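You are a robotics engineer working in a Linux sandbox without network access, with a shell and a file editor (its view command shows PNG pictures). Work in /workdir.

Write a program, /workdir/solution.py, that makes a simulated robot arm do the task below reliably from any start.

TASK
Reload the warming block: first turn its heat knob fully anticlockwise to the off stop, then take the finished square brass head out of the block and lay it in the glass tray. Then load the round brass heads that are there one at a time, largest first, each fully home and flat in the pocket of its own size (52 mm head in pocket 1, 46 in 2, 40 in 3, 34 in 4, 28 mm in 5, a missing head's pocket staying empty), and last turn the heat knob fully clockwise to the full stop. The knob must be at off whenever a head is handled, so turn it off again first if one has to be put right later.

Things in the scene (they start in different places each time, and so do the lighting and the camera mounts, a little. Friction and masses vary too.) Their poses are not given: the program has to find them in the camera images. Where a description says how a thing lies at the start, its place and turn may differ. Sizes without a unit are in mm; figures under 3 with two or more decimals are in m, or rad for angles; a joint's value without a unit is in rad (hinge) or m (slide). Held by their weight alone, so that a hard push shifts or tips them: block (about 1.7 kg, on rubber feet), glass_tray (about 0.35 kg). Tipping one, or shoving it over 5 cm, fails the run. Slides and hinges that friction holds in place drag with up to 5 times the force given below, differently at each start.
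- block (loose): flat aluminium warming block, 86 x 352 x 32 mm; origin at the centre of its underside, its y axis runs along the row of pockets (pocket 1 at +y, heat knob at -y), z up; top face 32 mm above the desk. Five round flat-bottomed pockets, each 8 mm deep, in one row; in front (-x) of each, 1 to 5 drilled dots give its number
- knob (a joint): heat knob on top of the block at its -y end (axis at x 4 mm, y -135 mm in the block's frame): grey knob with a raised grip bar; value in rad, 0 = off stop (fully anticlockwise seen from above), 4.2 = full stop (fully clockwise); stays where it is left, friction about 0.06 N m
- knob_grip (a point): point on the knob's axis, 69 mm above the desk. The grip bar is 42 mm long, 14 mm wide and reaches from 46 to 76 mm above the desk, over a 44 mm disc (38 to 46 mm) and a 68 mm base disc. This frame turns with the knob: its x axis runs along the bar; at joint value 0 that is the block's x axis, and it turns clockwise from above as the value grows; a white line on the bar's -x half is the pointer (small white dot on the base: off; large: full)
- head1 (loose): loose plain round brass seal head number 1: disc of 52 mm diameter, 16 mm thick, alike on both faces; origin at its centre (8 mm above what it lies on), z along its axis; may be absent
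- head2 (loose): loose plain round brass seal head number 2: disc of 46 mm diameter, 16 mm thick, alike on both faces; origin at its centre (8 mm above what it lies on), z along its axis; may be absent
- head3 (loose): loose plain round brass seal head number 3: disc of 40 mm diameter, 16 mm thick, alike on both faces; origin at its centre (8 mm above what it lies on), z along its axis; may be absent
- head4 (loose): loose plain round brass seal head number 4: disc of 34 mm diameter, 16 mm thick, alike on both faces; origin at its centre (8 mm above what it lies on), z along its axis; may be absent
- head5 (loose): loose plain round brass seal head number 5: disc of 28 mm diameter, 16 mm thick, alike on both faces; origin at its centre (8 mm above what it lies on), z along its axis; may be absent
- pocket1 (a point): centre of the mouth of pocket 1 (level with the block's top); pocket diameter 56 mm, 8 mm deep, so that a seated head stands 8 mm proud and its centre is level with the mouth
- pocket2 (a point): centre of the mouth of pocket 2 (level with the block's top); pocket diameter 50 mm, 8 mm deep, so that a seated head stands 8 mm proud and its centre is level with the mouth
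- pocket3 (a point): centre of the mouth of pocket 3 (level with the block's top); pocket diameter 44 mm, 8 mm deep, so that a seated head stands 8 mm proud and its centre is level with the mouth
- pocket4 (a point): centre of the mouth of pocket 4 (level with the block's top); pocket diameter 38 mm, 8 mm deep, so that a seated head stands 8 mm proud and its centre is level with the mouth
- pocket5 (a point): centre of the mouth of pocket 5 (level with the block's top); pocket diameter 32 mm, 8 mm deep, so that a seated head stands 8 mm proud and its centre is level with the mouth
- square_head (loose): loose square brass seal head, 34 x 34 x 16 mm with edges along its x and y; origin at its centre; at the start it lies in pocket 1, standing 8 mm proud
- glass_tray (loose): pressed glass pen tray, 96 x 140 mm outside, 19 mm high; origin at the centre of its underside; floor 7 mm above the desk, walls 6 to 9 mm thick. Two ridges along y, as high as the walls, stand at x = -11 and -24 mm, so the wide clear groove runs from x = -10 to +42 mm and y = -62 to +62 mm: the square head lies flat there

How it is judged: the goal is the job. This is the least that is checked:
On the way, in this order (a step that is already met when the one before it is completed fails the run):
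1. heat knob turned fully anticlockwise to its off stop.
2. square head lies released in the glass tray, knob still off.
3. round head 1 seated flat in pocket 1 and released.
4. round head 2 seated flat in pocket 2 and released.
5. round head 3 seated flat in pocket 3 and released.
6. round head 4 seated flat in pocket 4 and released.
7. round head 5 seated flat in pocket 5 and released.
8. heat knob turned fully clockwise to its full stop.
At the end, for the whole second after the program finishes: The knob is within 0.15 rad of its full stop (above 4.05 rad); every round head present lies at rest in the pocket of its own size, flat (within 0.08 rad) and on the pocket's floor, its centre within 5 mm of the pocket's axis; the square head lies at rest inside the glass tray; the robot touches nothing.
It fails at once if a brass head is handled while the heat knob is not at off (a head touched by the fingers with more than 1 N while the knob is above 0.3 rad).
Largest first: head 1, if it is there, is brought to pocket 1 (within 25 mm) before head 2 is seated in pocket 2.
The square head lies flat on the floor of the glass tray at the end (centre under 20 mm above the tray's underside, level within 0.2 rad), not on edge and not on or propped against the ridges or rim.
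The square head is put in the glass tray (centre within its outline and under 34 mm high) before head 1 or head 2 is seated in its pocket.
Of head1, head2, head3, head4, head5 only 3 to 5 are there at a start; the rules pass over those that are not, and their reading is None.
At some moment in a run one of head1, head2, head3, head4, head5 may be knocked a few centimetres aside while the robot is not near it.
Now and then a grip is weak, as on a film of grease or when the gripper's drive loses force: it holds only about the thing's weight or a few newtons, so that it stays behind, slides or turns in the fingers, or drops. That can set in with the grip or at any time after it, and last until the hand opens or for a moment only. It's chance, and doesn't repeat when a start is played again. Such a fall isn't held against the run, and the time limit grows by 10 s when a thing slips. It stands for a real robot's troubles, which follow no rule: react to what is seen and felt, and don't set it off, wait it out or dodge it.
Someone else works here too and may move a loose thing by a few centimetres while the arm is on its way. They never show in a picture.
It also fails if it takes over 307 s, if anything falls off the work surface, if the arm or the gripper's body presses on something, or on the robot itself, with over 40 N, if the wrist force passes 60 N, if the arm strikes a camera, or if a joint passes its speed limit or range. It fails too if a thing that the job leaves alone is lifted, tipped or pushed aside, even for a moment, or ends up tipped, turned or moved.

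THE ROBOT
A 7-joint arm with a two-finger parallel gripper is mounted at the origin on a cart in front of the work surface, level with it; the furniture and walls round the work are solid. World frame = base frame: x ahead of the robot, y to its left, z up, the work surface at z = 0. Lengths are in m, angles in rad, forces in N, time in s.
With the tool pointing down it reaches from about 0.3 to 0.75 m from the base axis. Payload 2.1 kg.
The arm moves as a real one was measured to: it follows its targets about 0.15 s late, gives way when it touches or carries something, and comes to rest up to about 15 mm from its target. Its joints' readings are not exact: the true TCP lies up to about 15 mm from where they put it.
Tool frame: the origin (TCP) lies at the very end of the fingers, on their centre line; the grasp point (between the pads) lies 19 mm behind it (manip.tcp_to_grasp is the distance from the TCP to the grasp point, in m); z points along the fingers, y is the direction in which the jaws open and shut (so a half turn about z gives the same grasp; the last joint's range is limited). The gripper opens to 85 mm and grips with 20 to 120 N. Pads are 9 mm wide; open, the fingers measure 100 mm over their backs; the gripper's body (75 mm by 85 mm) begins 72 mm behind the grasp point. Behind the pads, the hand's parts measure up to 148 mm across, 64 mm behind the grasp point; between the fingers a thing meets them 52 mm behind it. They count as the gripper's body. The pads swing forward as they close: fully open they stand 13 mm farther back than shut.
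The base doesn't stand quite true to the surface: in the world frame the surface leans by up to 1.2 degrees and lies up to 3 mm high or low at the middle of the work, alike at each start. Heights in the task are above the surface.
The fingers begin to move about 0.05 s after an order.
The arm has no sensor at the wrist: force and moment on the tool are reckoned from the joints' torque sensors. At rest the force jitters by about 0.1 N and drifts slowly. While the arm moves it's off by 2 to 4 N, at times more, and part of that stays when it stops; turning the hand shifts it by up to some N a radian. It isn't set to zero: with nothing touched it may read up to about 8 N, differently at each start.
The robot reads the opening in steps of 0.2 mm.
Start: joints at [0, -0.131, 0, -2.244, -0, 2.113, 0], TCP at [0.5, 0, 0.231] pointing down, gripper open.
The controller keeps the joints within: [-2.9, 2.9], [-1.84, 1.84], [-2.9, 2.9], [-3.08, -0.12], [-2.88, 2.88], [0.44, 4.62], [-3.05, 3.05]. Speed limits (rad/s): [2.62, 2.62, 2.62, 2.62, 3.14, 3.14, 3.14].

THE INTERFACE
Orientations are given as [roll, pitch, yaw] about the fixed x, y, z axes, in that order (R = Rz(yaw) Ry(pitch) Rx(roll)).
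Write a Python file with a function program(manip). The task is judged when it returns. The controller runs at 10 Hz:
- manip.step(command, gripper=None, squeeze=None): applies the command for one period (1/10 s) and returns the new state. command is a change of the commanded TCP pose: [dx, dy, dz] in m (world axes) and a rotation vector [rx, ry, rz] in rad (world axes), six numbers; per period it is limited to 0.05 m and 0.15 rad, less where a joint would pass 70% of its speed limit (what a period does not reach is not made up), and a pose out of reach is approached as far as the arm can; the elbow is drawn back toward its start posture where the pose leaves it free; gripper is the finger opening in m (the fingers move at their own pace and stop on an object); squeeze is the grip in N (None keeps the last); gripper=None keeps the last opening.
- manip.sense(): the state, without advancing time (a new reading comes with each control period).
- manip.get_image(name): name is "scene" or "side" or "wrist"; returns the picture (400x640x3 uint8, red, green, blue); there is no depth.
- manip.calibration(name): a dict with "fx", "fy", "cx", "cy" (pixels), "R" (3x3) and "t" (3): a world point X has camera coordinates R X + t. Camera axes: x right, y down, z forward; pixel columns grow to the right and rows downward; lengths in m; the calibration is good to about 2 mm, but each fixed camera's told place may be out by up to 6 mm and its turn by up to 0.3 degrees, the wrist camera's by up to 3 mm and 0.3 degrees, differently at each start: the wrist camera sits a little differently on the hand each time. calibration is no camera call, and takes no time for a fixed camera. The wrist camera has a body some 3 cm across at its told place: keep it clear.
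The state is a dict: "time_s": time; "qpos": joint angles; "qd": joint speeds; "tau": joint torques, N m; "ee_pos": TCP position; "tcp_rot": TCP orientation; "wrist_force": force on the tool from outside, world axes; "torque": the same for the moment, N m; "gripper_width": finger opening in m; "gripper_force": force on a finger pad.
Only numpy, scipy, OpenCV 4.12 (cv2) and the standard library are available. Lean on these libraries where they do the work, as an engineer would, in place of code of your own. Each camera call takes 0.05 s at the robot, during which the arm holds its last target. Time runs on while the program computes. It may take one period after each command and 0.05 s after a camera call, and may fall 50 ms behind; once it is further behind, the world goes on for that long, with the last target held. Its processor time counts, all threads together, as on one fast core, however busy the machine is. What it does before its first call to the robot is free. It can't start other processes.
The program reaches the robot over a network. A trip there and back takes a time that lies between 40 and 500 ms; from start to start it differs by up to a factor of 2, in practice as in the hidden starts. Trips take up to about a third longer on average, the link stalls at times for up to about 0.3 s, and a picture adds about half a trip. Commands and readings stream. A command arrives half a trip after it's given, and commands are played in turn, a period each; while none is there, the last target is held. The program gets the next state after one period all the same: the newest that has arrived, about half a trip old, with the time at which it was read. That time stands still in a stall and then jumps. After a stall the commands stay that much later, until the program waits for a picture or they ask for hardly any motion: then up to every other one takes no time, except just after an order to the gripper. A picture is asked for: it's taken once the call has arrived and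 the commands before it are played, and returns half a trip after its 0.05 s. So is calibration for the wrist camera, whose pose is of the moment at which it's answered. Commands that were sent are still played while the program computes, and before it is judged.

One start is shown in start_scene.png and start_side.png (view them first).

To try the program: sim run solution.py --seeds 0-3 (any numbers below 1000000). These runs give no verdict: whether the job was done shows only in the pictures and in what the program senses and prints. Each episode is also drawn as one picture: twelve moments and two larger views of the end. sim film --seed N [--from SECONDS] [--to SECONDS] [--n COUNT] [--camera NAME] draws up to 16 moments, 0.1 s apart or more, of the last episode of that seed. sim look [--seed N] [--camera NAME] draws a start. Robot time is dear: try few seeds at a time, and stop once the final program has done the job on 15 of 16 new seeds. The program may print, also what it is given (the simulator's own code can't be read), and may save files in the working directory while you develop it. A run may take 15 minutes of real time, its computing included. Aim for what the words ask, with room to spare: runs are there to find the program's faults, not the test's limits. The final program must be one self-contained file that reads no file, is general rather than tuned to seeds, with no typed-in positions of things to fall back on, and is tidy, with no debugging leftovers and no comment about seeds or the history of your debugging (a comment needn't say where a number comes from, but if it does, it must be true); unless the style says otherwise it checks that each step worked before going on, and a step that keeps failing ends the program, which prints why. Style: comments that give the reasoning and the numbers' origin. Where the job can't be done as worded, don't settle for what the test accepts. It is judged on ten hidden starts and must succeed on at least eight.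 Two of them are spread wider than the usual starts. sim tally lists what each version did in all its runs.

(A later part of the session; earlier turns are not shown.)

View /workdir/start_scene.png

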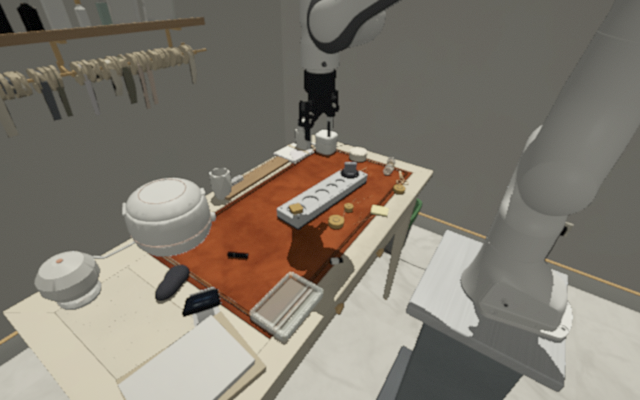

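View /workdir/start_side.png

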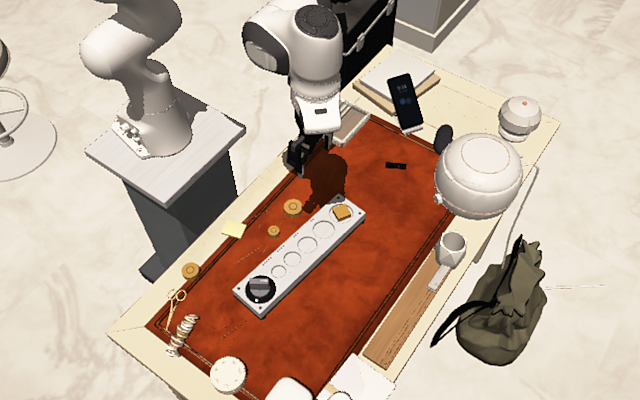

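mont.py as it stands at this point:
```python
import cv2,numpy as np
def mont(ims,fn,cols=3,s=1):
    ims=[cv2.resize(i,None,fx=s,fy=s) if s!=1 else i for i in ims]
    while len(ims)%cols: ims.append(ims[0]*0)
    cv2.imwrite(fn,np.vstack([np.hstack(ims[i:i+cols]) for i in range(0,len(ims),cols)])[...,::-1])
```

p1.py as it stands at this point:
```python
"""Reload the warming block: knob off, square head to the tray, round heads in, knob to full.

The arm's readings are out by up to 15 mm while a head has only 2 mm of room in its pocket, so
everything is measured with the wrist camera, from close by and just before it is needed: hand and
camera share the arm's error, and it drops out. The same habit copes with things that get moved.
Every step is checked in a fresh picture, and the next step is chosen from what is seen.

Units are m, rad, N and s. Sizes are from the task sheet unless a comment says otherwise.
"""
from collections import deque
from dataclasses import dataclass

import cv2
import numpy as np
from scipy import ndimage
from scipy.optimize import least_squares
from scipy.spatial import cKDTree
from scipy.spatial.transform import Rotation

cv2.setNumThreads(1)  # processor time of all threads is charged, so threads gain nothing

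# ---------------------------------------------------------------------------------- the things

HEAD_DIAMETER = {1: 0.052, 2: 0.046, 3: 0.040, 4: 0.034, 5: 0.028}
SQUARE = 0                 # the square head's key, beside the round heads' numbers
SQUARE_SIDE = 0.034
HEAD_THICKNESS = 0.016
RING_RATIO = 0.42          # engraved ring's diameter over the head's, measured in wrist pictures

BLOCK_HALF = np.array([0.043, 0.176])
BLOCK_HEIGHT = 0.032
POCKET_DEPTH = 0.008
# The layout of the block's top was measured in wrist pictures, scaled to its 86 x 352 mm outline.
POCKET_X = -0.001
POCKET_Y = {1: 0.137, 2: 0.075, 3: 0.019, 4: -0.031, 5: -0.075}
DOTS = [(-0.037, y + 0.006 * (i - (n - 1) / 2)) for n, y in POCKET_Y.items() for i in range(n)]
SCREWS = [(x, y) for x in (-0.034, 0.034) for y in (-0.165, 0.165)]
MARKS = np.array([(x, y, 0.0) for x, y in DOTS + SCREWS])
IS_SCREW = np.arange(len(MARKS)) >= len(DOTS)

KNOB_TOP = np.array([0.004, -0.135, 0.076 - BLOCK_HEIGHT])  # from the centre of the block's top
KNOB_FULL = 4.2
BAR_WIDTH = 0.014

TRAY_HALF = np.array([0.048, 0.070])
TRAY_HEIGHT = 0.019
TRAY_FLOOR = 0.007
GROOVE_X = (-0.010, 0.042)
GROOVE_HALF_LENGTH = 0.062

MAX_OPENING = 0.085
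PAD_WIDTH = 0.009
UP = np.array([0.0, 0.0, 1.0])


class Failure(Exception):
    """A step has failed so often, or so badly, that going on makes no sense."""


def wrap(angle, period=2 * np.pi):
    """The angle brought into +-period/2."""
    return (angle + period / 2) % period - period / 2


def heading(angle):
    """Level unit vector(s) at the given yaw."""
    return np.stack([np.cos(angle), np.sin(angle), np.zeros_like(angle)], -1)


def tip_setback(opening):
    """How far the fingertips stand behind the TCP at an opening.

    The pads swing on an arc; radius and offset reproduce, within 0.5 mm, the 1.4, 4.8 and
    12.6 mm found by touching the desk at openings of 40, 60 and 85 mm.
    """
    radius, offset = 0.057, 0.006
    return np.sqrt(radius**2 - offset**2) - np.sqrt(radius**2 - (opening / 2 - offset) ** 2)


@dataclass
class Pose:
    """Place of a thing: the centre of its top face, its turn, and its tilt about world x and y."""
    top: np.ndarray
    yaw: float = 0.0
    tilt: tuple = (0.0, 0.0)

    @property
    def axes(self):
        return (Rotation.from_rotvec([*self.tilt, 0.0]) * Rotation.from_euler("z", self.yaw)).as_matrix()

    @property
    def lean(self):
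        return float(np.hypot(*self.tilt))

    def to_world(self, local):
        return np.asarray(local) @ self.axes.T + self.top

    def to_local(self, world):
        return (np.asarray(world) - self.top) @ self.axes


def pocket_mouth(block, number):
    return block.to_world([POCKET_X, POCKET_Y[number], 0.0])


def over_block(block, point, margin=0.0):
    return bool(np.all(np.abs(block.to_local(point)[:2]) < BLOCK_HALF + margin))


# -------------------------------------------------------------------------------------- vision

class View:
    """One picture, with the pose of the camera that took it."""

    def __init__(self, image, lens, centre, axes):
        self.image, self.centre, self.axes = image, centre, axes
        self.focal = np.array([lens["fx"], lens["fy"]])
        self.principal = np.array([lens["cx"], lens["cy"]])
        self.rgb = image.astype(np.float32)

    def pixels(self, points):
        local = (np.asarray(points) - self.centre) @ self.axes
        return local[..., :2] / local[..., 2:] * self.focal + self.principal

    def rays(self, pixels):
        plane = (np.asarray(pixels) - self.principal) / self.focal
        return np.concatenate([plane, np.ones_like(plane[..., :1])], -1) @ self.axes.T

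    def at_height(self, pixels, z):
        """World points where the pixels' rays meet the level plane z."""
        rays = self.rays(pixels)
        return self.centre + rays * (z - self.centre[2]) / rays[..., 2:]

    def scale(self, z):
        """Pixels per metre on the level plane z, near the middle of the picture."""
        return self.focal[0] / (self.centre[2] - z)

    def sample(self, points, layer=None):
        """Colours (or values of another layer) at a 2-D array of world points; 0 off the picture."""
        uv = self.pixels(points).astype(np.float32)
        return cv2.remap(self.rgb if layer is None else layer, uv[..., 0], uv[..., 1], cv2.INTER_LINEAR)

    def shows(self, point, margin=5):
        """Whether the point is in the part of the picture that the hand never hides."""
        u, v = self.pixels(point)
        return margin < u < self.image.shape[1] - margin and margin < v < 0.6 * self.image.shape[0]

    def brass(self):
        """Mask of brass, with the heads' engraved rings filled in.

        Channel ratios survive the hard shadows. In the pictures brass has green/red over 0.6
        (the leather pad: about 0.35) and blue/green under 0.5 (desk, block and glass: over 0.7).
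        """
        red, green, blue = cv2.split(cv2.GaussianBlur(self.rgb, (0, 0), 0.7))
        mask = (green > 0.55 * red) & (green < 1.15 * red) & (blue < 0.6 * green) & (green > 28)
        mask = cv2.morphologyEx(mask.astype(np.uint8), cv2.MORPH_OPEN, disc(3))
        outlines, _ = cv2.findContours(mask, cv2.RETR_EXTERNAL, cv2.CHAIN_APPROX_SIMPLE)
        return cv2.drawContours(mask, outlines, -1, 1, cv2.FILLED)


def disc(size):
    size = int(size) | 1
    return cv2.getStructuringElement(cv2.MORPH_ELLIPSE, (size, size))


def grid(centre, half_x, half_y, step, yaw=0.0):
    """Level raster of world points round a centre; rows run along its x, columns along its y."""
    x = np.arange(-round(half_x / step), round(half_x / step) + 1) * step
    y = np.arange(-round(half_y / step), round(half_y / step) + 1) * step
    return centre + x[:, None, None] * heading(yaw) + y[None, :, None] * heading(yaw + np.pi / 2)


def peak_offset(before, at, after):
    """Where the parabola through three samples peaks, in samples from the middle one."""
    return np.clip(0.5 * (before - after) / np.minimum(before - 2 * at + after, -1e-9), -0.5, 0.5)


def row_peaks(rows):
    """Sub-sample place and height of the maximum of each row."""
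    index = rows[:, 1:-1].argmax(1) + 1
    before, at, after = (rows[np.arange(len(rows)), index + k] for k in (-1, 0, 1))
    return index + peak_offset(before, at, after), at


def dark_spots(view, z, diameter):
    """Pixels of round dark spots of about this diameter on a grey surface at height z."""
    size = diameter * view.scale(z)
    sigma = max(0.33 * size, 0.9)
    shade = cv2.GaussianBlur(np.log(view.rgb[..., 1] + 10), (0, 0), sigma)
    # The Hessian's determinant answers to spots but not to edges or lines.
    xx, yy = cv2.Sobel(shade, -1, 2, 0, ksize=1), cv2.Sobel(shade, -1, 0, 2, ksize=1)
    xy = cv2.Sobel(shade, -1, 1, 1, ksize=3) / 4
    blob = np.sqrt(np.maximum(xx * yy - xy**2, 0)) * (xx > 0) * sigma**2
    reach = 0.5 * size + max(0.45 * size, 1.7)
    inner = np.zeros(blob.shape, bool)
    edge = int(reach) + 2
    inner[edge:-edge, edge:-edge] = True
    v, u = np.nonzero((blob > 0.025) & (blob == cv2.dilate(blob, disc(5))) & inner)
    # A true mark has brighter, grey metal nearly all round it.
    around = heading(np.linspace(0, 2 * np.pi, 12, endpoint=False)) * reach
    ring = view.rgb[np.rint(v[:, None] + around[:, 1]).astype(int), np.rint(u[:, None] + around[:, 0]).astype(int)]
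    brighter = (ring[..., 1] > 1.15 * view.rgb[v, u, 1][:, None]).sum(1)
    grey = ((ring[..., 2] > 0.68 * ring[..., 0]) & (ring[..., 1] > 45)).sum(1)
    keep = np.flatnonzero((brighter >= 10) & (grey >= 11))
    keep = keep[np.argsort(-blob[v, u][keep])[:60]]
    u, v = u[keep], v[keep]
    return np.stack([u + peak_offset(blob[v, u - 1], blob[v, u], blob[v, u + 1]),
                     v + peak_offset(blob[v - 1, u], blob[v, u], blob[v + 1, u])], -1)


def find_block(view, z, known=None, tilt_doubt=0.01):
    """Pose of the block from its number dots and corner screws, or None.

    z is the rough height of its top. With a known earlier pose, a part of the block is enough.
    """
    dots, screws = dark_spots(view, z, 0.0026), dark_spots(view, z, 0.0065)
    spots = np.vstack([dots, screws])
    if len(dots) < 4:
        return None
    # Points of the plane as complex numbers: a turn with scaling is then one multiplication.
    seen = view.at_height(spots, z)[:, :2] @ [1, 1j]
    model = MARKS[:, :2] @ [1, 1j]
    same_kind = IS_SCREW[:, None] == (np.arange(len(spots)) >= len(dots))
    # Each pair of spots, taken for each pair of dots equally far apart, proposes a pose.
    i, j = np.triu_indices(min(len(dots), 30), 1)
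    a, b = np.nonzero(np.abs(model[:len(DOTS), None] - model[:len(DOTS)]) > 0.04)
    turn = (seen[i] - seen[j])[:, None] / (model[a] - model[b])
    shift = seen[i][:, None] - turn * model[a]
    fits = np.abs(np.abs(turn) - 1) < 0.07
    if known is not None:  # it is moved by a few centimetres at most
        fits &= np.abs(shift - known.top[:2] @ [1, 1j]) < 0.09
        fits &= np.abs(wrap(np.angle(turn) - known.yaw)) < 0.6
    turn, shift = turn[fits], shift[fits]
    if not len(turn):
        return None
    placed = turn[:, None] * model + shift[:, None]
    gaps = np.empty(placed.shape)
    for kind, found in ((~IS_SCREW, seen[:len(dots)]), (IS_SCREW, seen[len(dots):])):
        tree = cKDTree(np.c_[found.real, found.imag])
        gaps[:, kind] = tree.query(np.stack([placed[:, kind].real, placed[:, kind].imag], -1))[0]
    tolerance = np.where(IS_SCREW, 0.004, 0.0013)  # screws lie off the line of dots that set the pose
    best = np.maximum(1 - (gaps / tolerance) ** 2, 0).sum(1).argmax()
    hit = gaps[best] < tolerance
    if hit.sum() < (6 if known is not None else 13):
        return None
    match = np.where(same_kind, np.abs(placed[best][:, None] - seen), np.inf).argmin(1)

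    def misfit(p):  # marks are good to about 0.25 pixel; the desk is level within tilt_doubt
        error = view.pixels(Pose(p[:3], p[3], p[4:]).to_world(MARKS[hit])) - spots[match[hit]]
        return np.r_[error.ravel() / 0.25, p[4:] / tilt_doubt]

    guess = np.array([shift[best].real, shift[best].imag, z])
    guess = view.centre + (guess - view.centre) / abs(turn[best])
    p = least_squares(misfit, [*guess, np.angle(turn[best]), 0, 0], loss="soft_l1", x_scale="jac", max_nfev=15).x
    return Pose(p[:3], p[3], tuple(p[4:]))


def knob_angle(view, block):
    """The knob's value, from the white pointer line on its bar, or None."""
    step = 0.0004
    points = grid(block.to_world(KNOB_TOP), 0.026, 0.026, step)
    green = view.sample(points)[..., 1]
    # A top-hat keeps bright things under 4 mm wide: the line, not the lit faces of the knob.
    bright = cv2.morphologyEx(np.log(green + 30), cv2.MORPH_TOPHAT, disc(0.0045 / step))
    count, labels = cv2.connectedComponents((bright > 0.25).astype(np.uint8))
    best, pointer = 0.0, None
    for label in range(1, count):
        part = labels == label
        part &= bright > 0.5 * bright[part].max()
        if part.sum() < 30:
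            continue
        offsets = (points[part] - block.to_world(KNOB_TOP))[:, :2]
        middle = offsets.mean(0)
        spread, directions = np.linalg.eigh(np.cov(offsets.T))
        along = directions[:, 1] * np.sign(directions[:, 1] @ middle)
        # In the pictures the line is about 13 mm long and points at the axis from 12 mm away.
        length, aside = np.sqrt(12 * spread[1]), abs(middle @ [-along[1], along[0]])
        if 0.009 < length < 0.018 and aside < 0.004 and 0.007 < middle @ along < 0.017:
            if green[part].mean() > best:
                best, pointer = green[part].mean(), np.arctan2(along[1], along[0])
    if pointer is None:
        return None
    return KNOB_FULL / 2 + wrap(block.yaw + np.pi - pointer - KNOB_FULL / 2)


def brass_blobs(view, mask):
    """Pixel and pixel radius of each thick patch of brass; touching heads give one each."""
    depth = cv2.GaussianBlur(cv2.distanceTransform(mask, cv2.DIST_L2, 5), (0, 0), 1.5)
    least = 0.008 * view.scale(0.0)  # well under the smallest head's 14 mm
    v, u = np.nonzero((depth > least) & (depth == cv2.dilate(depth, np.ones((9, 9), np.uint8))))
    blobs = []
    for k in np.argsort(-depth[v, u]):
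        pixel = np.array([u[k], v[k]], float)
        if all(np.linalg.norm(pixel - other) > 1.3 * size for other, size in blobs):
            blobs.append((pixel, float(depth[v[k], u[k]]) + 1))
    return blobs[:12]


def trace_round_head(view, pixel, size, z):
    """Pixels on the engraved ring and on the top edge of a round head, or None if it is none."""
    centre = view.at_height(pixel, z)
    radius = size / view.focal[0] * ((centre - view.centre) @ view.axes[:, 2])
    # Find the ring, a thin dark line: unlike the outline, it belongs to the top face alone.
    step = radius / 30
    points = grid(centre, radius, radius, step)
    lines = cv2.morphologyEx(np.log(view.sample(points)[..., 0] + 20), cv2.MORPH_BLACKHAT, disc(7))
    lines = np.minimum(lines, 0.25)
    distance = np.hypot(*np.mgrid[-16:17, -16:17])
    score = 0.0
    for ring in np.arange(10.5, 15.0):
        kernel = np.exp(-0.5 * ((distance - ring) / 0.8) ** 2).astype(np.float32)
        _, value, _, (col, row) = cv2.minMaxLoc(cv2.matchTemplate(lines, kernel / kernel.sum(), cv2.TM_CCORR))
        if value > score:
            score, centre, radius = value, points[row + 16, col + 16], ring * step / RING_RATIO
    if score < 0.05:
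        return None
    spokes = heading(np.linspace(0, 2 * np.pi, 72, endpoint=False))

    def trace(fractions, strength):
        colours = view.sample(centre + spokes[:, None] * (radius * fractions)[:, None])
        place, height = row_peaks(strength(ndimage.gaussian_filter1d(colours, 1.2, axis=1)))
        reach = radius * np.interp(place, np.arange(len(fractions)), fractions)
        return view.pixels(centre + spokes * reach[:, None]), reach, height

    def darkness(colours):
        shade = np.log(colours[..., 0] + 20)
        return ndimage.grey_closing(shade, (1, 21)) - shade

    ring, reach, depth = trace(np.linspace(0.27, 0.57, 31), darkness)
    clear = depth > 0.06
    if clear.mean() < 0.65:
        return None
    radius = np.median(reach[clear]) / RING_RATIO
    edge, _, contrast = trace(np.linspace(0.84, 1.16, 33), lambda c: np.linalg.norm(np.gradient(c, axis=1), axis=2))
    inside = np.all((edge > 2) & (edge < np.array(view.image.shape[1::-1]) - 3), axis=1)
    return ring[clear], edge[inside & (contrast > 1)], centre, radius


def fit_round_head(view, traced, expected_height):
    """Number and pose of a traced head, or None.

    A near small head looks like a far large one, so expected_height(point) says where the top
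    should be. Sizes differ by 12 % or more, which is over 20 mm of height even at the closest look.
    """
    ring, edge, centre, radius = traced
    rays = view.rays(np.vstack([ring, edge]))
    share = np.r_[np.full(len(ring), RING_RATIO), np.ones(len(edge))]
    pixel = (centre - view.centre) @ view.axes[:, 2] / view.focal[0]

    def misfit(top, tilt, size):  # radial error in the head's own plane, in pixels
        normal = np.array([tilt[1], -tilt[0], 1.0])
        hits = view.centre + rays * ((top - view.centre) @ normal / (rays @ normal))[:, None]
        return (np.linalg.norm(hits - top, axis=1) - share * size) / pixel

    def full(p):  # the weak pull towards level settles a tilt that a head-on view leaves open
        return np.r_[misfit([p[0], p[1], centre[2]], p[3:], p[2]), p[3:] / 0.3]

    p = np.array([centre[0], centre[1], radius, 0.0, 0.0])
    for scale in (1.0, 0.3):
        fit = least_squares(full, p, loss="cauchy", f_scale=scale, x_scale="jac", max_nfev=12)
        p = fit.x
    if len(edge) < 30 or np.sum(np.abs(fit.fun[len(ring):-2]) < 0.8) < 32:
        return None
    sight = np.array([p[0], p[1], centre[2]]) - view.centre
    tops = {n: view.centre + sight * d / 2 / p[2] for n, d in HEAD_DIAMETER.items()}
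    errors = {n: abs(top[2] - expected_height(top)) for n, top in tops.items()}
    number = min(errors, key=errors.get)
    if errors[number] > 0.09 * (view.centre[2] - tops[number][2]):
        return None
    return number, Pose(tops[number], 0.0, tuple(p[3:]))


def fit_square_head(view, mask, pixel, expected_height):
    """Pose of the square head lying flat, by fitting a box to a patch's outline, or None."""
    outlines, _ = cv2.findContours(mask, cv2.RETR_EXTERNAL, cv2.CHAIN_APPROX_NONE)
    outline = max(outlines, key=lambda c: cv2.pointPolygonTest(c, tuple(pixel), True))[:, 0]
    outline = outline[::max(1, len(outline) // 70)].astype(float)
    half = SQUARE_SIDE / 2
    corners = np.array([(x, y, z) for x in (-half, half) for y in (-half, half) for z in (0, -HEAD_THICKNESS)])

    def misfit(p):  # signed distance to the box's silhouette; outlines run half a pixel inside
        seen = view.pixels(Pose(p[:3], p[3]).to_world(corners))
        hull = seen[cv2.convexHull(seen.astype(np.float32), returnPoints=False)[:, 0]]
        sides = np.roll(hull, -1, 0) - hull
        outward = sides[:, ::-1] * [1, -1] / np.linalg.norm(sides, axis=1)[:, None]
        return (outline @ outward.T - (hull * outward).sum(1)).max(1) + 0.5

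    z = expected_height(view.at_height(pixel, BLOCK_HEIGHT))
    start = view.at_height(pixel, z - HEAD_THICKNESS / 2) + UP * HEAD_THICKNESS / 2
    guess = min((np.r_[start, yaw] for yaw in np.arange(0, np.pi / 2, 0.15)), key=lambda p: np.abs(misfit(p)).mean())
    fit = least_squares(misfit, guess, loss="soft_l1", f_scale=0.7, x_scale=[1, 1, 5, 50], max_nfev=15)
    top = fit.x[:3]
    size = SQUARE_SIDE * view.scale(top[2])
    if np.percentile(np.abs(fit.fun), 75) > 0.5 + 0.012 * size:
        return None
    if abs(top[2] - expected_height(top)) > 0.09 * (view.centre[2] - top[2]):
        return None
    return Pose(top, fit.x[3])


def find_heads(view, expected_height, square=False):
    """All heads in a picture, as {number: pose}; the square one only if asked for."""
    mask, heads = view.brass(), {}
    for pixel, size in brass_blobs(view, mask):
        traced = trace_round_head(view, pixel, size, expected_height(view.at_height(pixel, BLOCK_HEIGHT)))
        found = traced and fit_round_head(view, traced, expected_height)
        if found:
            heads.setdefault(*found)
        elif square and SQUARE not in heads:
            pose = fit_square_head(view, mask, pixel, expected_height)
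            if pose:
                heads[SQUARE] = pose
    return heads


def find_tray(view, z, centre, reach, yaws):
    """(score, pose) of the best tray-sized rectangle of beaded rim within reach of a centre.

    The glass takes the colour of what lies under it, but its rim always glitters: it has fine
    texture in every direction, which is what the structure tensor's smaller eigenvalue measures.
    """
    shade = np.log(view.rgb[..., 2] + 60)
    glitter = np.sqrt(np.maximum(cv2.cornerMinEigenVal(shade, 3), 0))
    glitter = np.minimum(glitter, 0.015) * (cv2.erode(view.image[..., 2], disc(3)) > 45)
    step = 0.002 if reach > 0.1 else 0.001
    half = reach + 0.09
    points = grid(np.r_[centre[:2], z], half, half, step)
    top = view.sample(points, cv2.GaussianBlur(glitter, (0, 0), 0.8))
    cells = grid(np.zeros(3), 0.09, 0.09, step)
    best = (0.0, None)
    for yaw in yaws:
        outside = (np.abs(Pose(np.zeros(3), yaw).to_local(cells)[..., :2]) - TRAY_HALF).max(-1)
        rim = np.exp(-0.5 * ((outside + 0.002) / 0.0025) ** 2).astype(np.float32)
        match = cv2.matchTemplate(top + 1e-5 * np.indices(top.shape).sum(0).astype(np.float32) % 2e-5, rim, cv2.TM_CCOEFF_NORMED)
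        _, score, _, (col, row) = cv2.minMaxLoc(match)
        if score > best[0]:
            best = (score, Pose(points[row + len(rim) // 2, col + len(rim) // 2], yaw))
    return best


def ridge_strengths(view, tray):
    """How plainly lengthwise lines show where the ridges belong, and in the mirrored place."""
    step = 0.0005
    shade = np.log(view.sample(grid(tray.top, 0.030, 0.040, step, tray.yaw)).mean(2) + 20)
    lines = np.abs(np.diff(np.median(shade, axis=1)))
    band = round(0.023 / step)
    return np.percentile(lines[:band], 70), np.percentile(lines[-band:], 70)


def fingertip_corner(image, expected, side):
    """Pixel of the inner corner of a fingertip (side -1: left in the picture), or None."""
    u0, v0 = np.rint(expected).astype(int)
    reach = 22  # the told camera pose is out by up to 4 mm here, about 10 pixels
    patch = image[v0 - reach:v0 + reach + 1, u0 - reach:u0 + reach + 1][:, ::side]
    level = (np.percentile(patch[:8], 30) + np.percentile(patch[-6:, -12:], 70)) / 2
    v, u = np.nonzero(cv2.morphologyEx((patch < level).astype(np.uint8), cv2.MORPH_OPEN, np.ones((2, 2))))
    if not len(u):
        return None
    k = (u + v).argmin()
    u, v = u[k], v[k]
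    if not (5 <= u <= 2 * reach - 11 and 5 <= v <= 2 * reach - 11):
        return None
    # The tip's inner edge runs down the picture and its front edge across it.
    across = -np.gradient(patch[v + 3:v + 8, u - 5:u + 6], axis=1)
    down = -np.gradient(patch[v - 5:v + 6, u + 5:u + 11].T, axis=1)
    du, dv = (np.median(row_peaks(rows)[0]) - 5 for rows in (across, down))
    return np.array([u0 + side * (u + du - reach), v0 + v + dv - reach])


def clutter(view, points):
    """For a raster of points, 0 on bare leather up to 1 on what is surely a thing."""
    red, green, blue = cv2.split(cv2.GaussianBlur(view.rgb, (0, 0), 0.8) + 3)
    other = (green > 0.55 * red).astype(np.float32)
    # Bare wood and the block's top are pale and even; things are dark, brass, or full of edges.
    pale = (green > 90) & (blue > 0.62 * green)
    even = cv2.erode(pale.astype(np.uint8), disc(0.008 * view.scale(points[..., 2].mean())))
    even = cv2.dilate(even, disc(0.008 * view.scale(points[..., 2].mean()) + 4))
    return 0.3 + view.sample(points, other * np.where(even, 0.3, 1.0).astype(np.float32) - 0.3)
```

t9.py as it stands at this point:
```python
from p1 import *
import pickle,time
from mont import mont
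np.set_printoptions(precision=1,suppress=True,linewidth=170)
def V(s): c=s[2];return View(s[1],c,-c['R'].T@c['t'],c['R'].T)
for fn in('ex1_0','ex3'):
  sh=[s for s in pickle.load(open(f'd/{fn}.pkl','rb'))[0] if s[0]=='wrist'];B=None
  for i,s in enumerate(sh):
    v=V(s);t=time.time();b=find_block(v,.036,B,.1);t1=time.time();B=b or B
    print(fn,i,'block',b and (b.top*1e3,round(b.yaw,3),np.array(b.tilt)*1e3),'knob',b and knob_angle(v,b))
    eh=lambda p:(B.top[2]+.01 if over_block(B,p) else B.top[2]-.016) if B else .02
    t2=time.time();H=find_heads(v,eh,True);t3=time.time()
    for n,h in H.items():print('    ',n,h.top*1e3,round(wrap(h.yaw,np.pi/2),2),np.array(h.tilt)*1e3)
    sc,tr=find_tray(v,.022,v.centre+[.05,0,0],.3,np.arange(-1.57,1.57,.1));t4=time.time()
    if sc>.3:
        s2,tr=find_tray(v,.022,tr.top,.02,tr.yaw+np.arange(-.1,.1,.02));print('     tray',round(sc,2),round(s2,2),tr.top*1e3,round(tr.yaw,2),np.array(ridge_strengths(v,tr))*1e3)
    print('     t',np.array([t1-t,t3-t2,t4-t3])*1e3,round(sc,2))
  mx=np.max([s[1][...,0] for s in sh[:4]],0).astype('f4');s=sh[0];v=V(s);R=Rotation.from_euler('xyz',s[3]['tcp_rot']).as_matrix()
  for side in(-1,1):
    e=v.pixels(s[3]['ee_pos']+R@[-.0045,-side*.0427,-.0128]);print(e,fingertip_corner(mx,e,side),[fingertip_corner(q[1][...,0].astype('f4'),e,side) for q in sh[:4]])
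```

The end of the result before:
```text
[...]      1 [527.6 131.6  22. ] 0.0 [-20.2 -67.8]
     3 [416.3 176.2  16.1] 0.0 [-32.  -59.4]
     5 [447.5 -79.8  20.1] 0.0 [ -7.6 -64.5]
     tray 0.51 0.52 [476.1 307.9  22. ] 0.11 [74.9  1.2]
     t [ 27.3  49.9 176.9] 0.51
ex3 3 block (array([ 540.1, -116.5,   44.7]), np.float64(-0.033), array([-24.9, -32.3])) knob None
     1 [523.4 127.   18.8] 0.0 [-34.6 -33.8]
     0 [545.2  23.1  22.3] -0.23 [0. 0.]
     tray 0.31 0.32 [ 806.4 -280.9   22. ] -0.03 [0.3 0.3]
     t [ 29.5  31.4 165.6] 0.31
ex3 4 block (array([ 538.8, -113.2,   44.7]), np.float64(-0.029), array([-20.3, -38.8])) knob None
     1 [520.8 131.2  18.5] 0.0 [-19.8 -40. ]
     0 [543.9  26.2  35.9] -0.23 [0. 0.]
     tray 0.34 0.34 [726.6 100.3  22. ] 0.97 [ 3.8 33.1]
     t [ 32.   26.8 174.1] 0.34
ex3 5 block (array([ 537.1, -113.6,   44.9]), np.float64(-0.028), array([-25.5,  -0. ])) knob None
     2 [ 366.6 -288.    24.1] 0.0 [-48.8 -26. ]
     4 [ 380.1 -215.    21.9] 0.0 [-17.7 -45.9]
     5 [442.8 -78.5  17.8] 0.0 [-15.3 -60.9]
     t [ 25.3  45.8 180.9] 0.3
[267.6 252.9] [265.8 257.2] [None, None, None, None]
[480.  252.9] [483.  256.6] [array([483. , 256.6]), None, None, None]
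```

```bash
cd /workdir; cat > t10.py <<'E'
from p1 import *
import pickle
from mont import mont
def V(s): c=s[2];return View(s[1],c,-c['R'].T@c['t'],c['R'].T)
A,B=[[s for s in pickle.load(open(f'd/{fn}.pkl','rb'))[0] if s[0]=='wrist'] for fn in('ex1_0','ex3')]
o=[]
for s in (A[10],B[2],A[5],A[3],B[4],A[9]):
    v=V(s);m=v.brass();im=s[1].copy();cv2.drawContours(im,cv2.findContours(m,0,1)[0],-1,(0,0,255),1);o.append(im)
for s in (A[10],B[2],A[2]):
    v=V(s);shade = np.log(v.rgb[..., 2] + 60)
    g = np.sqrt(np.maximum(cv2.cornerMinEigenVal(shade, 3), 0));o.append(np.dstack([np.clip(g/.03*255,0,255).astype('u1')]*3))
mont(o,'m.png')
E
python3 t10.py
```

View /workdir/m.png

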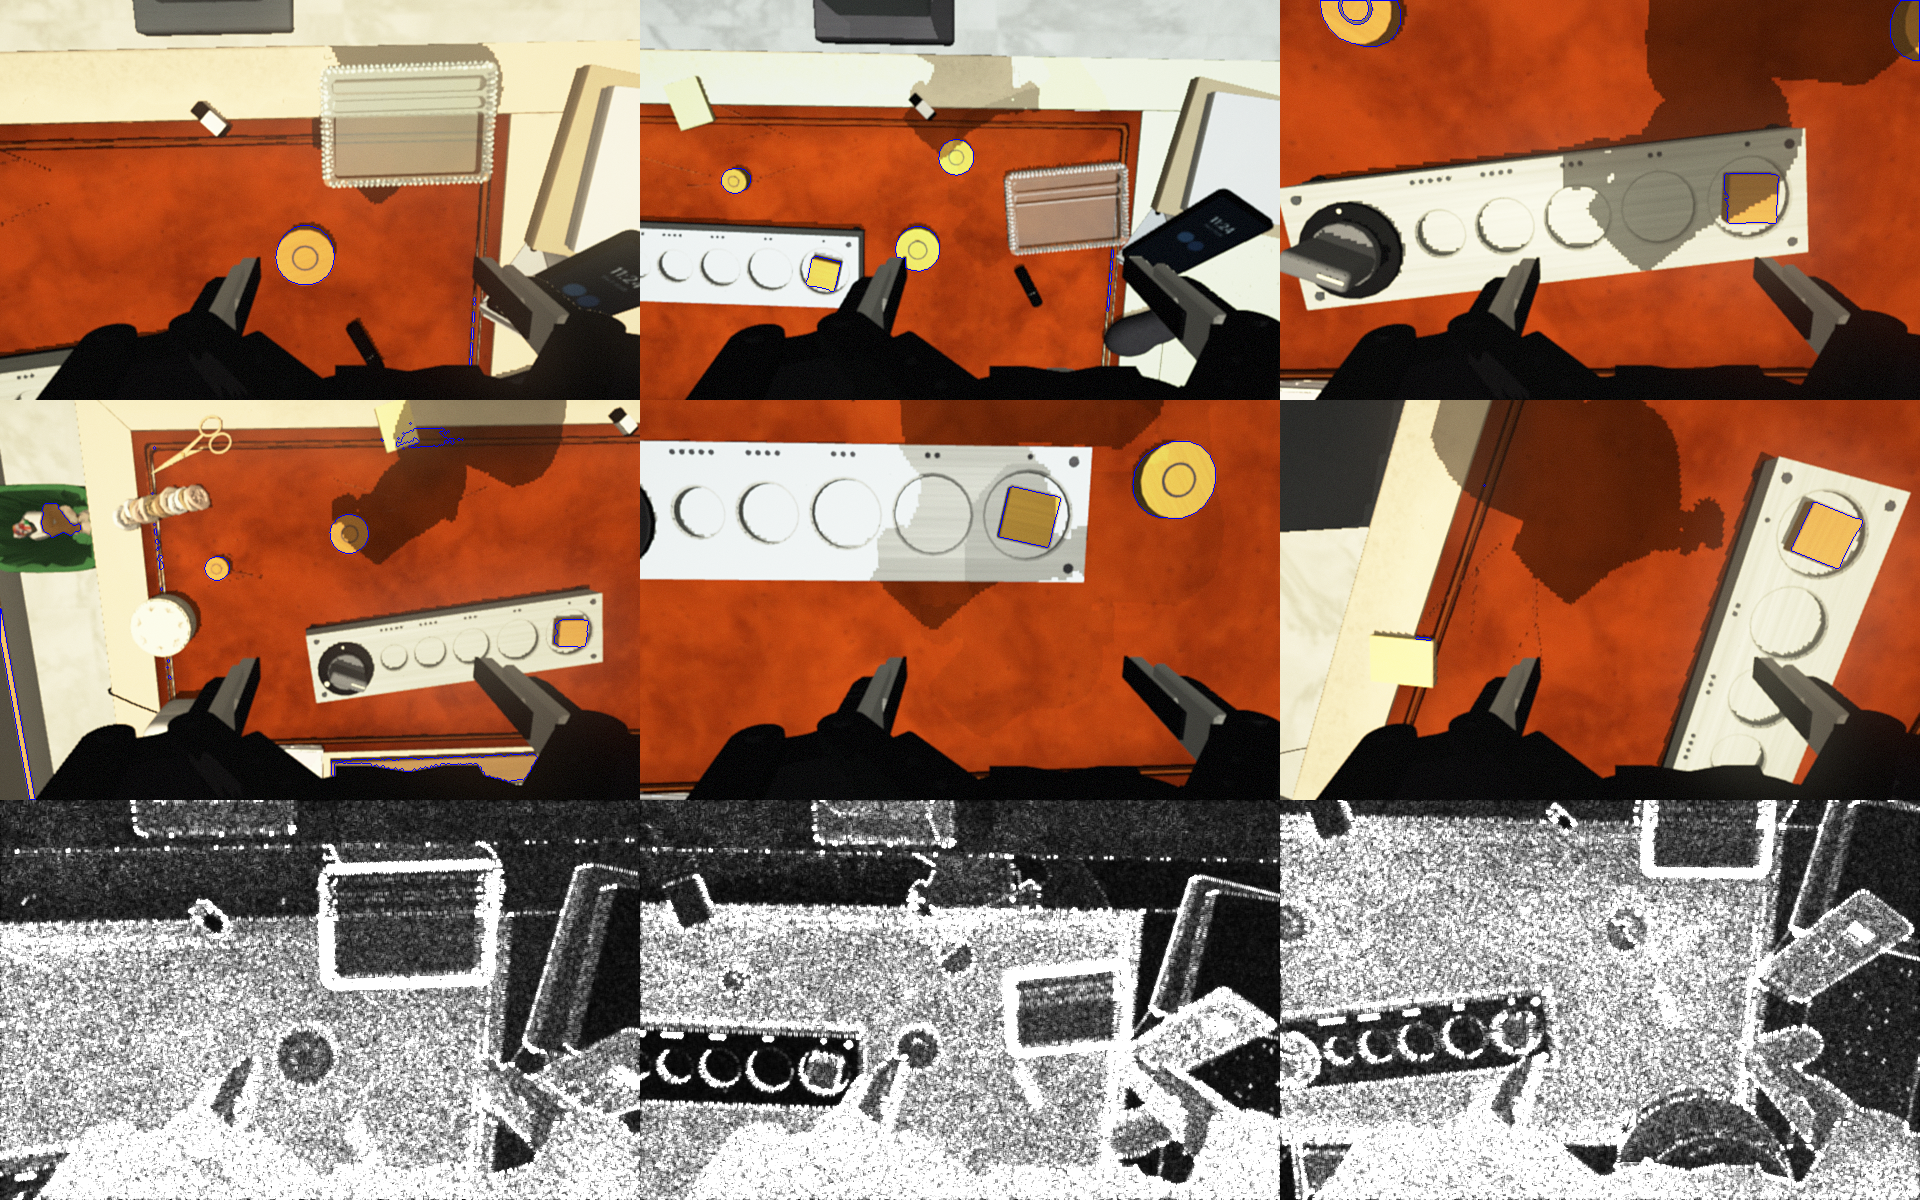

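```bash
cd /workdir; cat > ed1.py <<'E'
s=open('p1.py').read()
def rep(a,b,new):
    global s
    i=s.index(a);j=s.index(b,i);s=s[:i]+new+s[j:]
rep('def fit_square_head','def find_heads','''def fit_square_head(view, mask, pixel, expected_height):
    """Pose of the square head lying flat, from the four edges of its top face, or None."""
    outlines, _ = cv2.findContours(mask, cv2.RETR_EXTERNAL, cv2.CHAIN_APPROX_NONE)
    outline = max(outlines, key=lambda c: cv2.pointPolygonTest(c, tuple(pixel), True))[:, 0]
    z = expected_height(view.at_height(pixel, BLOCK_HEIGHT))
    middle, sides, degrees = cv2.minAreaRect(view.at_height(outline, z)[:, :2].astype(np.float32))
    if not (0.8 * SQUARE_SIDE < min(sides) and max(sides) < 1.4 * SQUARE_SIDE):
        return None
    half = SQUARE_SIDE / 2
    outward = np.repeat(heading(np.arange(4) * np.pi / 2), 15, axis=0)
    along = np.cross(UP, outward) * np.tile(np.linspace(-0.7, 0.7, 15), 4)[:, None] * half
    p = np.array([*middle, z, np.radians(degrees)])
    for search in (0.007, 0.003):
        reaches = half + np.linspace(-search, search, 41)
        pose = Pose(p[:3], p[3])
        colours = view.sample(pose.to_world(along[:, None] + outward[:, None] * reaches[:, None]))
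        change = np.linalg.norm(ndimage.gaussian_filter1d(colours, 1.5, axis=1, order=1), axis=2)
        # The first clear edge from the inside: beyond it may lie the stronger foot of a side face.
        clear = (change == ndimage.maximum_filter1d(change, 5, axis=1)) & (change > 0.3 * change.max(1)[:, None])
        first = clear[:, 1:-1].argmax(1) + 1
        place, _ = row_peaks(change * (np.abs(np.arange(41) - first[:, None]) <= 1))
        edge = view.pixels(pose.to_world(along + outward * np.interp(place, np.arange(41), reaches)[:, None]))

        def misfit(q):
            local = Pose(q[:3], q[3]).to_local(view.at_height(edge, q[2]))
            return ((local * outward).sum(1) - half) * view.scale(q[2])

        fit = least_squares(misfit, p, loss="cauchy", f_scale=0.5, x_scale="jac", max_nfev=12)
        p = fit.x
    on_edge = (np.abs(fit.fun) < 1.0).reshape(4, -1).mean(1)
    if on_edge.mean() < 0.65 or on_edge.min() < 0.25:
        return None
    if abs(p[2] - expected_height(p[:3])) > 0.09 * (view.centre[2] - p[2]):
        return None
    return Pose(p[:3], p[3])


''')
rep('    shade = np.log(view.rgb[..., 2] + 60)','    step = 0.002 if','''    glitter = np.sqrt(np.maximum(cv2.cornerMinEigenVal(view.rgb[..., 2].copy(), 3), 0))
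    glitter = np.clip(glitter, 3, 12)  # from above the picture's noise to a typical bead
''')
s=s.replace("cv2.GaussianBlur(glitter, (0, 0), 0.8))","cv2.GaussianBlur(glitter - 3, (0, 0), 0.8))")
rep("        match = cv2.matchTemplate(top + 1e-5","        _, score, _","""        # Glitter on the rim counts for a tray, glitter inside or outside it against.
        beside = (outside < 0.012) & (np.abs(outside + 0.002) > 0.008)
        match = cv2.matchTemplate(top, (rim / rim.sum() - beside / beside.sum()).astype(np.float32), cv2.TM_CCORR)
""")
s=s.replace("level = (np.percentile(patch[:8], 30) + np.percentile(patch[-6:, -12:], 70)) / 2","level = (np.percentile(patch[:8], 20) + np.percentile(patch, 5)) / 2")
s=s.replace("0.009 < length < 0.018 and aside < 0.004 and 0.007 < middle @ along < 0.017","DBG(length,aside,middle@along) and 0.009 < length < 0.018 and aside < 0.004 and 0.007 < middle @ along < 0.017")
s+="\ndef DBG(*a): print('       k',np.array(a)*1e3);return True\n"
open('p1.py','w').write(s)
E
python3 ed1.py; sed -i "s/mx=np.max(\[s\[1\]\[...,0\] for s in sh\[:4\]\],0)/mx=np.max([s[1][...,0]*1.-s[1][...,1] for s in sh[:4]],0)/; s/fingertip_corner(q\[1\]\[...,0\].astype('f4')/fingertip_corner(q[1][...,0]*1.-q[1][...,1]/; s/if sc>.3/if sc>1.5/" t9.py; python3 t9.py | grep -v '^     [1-5] '
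```

```text
ex1_0 0 block (array([616.3, -56.1,  45.7]), np.float64(0.131), array([-20.6, -32.4])) knob None
     0 [599.8  80.8  45. ] 0.04 [0. 0.]
     t [56.6 50.4 97.2] 1.43
       k [ 3.5 23.8  8.7]
       k [ 5.  20.8  3.7]
       k [12.  18.8 14.5]
ex1_0 1 block (array([617.4, -58.8,  46. ]), np.float64(0.128), array([-22.5, -40.9])) knob None
     0 [601.8  78.5  41.9] 0.02 [0. 0.]
     tray 2.79 2.84 [345.6 266.3  22. ] -1.55 [3.3 3.5]
     t [29.7 51.1 83.9] 2.79
       k [13.4 20.4  1.4]
ex1_0 2 block (array([619.6, -53.6,  47. ]), np.float64(0.128), array([-11.7, -33.8])) knob None
     0 [602.1  81.4  48.6] 0.02 [0. 0.]
     tray 4.79 4.85 [369.7 296.1  22. ] 0.01 [59.1  7. ]
     t [28.7 48.4 98.7] 4.79
       k [ 4.1 26.  12. ]
       k [ 8.1 25.3  8.6]
       k [ 4.  21.3 15.2]
       k [12.4 16.4  1.5]
ex1_0 3 block (array([613.4, -63.2,  42. ]), np.float64(0.128), array([-29.6, -26.8])) knob None
     0 [598.9  79.2  34.4] 0.03 [0. 0.]
     tray 1.82 1.85 [ 512.1 -370.6   22. ] -1.53 [4.1 4.9]
     t [26.6 44.2 81.8] 1.82
       k [ 5.9 15.5 13.7]
       k [ 2.8 20.   5.6]
       k [14.8  0.5 11.2]
       k [ 6.9 21.2 13.1]
       k [ 3.2 15.   5.7]
       k [ 3.9 24.5 17.4]
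ex1_0 4 block (array([616.5, -57.8,  44.4]), np.float64(0.13), array([-20.9, -38.9])) knob 2.0472893276144326
     0 [600.7  81.3  36.2] 0.02 [0. 0.]
     t [ 29.   46.8 100.8] 1.24
       k [ 4.1 16.7 18.5]
       k [15.5  0.4  8.3]
       k [ 4.  18.4 17. ]
       k [4.7 6.9 7.7]
       k [ 6.8 18.3 21. ]
ex1_0 5 block (array([615.4, -55.9,  41.8]), np.float64(0.132), array([-25.1,  33.9])) knob 2.0481710340562165
     0 [598.1  82.   42. ] 0.03 [0. 0.]
     t [32.9 30.7 80.6] 1.3
       k [ 4.1 17.6 17.6]
       k [15.5  0.4  8. ]
       k [ 4.1 18.7 16.7]
       k [4.9 7.  7.5]
       k [ 7.3 18.3 20.9]
ex1_0 6 block (array([615.4, -55.9,  41.7]), np.float64(0.132), array([-24.4,  38.2])) knob 2.0435729056348024
     0 [598.   81.9  42.2] 0.03 [0. 0.]
     t [25.1 27.  73.5] 1.26
       k [ 3.8 18.9 16.6]
       k [15.8  0.6  7.3]
       k [ 4.4 17.8 17.1]
       k [5.2 6.5 7.1]
       k [ 6.4 17.3 21.6]
ex1_0 7 block (array([615.3, -55.9,  41. ]), np.float64(0.131), array([-27.5,  54.1])) knob 2.046966054042394
     0 [598.2  82.5  41.1] 0.02 [0. 0.]
     t [25.7 33.1 88. ] 1.07
ex1_0 8 block (array([617.8, -51.8,  44.9]), np.float64(0.133), array([-22. , -19.4])) knob None
     t [35.2  7.5 84. ] 1.07
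ex1_0 9 block (array([612.1, -53.4,  45.6]), np.float64(0.134), array([-20.8, -38.8])) knob None
     0 [595.3  82.8  45.3] 0.03 [0. 0.]
     t [26.8 19.3 76.7] 0.81
ex1_0 10 block None knob None
     tray 7.24 7.33 [365.7 303.   22. ] 0.01 [29.9  4. ]
     t [15.8 14.7 82.4] 7.24
[267.6 252.9] [259.5 257.7] [None, None, array([273.1, 259.4]), array([259.5, 257.7])]
[480.  252.9] [473.8 257.1] [None, array([473.7, 257.1]), None, None]
       k [ 7.3  9.9 12.5]
       k [14.3  0.2 10.4]
       k [ 3.5  5.6 10.3]
       k [ 8.9 20.1 22.8]
ex3 0 block (array([ 539.6, -113.7,   46.4]), np.float64(-0.03), array([-20.9, -30.6])) knob 1.5535102069127387
     0 [546.2  24.3  44.5] -0.22 [0. 0.]
     tray 1.76 1.96 [453.7 282.3  22. ] -1.47 [0.  0.9]
     t [43.9 79.7 79.3] 1.76
       k [ 4.  22.1  0.6]
       k [ 5.2 23.   8.1]
       k [10.4 17.1  0.7]
ex3 1 block (array([ 535.4, -120.9,   43.5]), np.float64(-0.032), array([-31.2,  -6.5])) knob None
     0 [544.2  21.3  37.9] -0.24 [0. 0.]
     tray 2.05 2.08 [ 512.8 -369.4   22. ] -1.53 [3.7 4.4]
     t [24.8 60.5 76.5] 2.05
ex3 2 block (array([ 542.3, -110.2,   47.2]), np.float64(-0.031), array([-8.1,  0.1])) knob None
     0 [551.2  24.   44.8] -0.24 [0. 0.]
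     tray 7.72 7.79 [476.1 308.9  22. ] 0.11 [69.6  1.1]
     t [26.4 52.3 79.1] 7.72
       k [ 3.2 10.  29.3]
ex3 3 block (array([ 540.1, -116.5,   44.7]), np.float64(-0.033), array([-24.9, -32.3])) knob None
     0 [544.8  23.2  28.7] -0.23 [0. 0.]
     tray 2.48 2.48 [453.4 276.1  22. ] -1.47 [0. 0.]
     t [23.4 26.4 80.9] 2.48
ex3 4 block (array([ 538.8, -113.2,   44.7]), np.float64(-0.029), array([-20.3, -38.8])) knob None
     0 [543.7  24.8  45.3] -0.23 [0. 0.]
     t [30.7 32.4 83.5] 0.78
ex3 5 block (array([ 537.1, -113.6,   44.9]), np.float64(-0.028), array([-25.5,  -0. ])) knob None
     0 [535.6  24.1  51.3] -0.26 [0. 0.]
     t [23.5 49.4 83.8] 0.74
[267.6 252.9] None [array([267.1, 255.8]), None, None, None]
[480.  252.9] [482.9 256.3] [array([483. , 256.4]), None, None, None]
```

```bash
cd /workdir; cat > ed2.py <<'E'
s=open('p1.py').read()
def rep(a,b,new):
    global s
    i=s.index(a);j=s.index(b,i) if b else len(s);s=s[:i]+new+s[j:]
rep('\ndef DBG',None,'')
rep('    level = (np.percentile','    # The tip','''    corner = np.ones((13, 13), np.float32)
    corner[6:, 6:] = 0  # background, but for the quarter where the finger is
    _, match, _, (u, v) = cv2.minMaxLoc(cv2.matchTemplate(patch[:-5, :-5].astype(np.float32), corner, cv2.TM_CCOEFF_NORMED))
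    if match < 0.75:
        return None
    u, v = u + 6, v + 6
''')
s=s.replace('''def fingertip_corner(image, expected, side):
    """Pixel of the inner corner of a fingertip (side -1: left in the picture), or None."""''','''def fingertip_corner(image, expected, side):
    """Pixel of a fingertip's inner corner, or None; side is -1 for the picture's left finger, else 1.

    The image must be dark on the fingers and bright behind them.
    """''').replace("reach = 22 ","reach = 26 ")
rep('    step = 0.0004\n','def brass_blobs','''    axis = block.to_world(KNOB_TOP)
    # In the pictures the line is 2 mm wide and runs from about 5 to 18 mm out from the axis.
    along, step = np.linspace(0.008, 0.015, 8), 0.0005
    across = np.arange(-13, 14) * step

    def lines(yaw):  # how much brighter each point of a strip is than those 2.5 mm to either side
        strip = axis + along[:, None, None] * heading(yaw) + across[:, None] * heading(yaw + np.pi / 2)
        shade = np.log(view.sample(strip)[..., 1] + 30)
        return shade[:, 5:-5] - np.maximum(shade[:, :-10], shade[:, 10:]), shade[:, 5:-5]

    def clarity(yaw):  # the line must be there all along the strip
        return lines(yaw)[0].min(0).max()

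    pointer = max(np.arange(0, 2 * np.pi, 0.07), key=clarity)
    if clarity(pointer) < 0.1:
        return None
    # The line's own slope gives the angle, whatever the error in the axis's place.
    ridge, shade = lines(pointer)
    near = np.abs(np.arange(ridge.shape[1]) - ridge.min(0).argmax()) <= 5
    weight = np.maximum(shade - (shade[:, near].max(1) + shade[:, near].min(1))[:, None] / 2, 0) * near + 1e-9
    pointer += np.polyfit(along, weight @ across[5:-5] / weight.sum(1), 1)[0]
    return KNOB_FULL / 2 + wrap(block.yaw + np.pi - pointer - KNOB_FULL / 2)


''')
s=s.replace("    half = SQUARE_SIDE / 2\n    outward","    half = SQUARE_FACE / 2\n    outward").replace("HEAD_THICKNESS = 0.016\n","SQUARE_FACE = 0.0333       # the side of its top face, as traced in wrist pictures\nHEAD_THICKNESS = 0.016\n",1)
open('p1.py','w').write(s)
E
python3 ed2.py;  python3 t9.py | grep -v '^     [0-5t]'
```

```text
ex1_0 0 block (array([616.3, -56.1,  45.7]), np.float64(0.131), array([-20.6, -32.4])) knob None
ex1_0 1 block (array([617.4, -58.8,  46. ]), np.float64(0.128), array([-22.5, -40.9])) knob 2.042288598758783
ex1_0 2 block (array([619.6, -53.6,  47. ]), np.float64(0.128), array([-11.7, -33.8])) knob None
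ex1_0 3 block (array([613.4, -63.2,  42. ]), np.float64(0.128), array([-29.6, -26.8])) knob 2.047394213947089
ex1_0 4 block (array([616.5, -57.8,  44.4]), np.float64(0.13), array([-20.9, -38.9])) knob 2.0427340990530913
ex1_0 5 block (array([615.4, -55.9,  41.8]), np.float64(0.132), array([-25.1,  33.9])) knob 2.0318376111510563
ex1_0 6 block (array([615.4, -55.9,  41.7]), np.float64(0.132), array([-24.4,  38.2])) knob 2.037986171530957
ex1_0 7 block (array([615.3, -55.9,  41. ]), np.float64(0.131), array([-27.5,  54.1])) knob 2.0512872691908584
ex1_0 8 block (array([617.8, -51.8,  44.9]), np.float64(0.133), array([-22. , -19.4])) knob None
ex1_0 9 block (array([612.1, -53.4,  45.6]), np.float64(0.134), array([-20.8, -38.8])) knob None
ex1_0 10 block None knob None
[267.6 252.9] [259.5 257.7] [None, None, None, array([259.5, 257.7])]
[480.  252.9] [473.8 257.2] [None, array([473.8, 257.2]), array([461.6, 246.7]), None]
ex3 0 block (array([ 539.6, -113.7,   46.4]), np.float64(-0.03), array([-20.9, -30.6])) knob 1.5431593058895956
ex3 1 block (array([ 535.4, -120.9,   43.5]), np.float64(-0.032), array([-31.2,  -6.5])) knob 1.560995475457633
ex3 2 block (array([ 542.3, -110.2,   47.2]), np.float64(-0.031), array([-8.1,  0.1])) knob None
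ex3 3 block (array([ 540.1, -116.5,   44.7]), np.float64(-0.033), array([-24.9, -32.3])) knob 1.550900487953363
ex3 4 block (array([ 538.8, -113.2,   44.7]), np.float64(-0.029), array([-20.3, -38.8])) knob None
ex3 5 block (array([ 537.1, -113.6,   44.9]), np.float64(-0.028), array([-25.5,  -0. ])) knob None
[267.6 252.9] [266.  254.3] [None, None, None, array([266. , 254.3])]
[480.  252.9] [482.9 256.4] [array([483. , 256.4]), None, None, array([483. , 256.8])]
```

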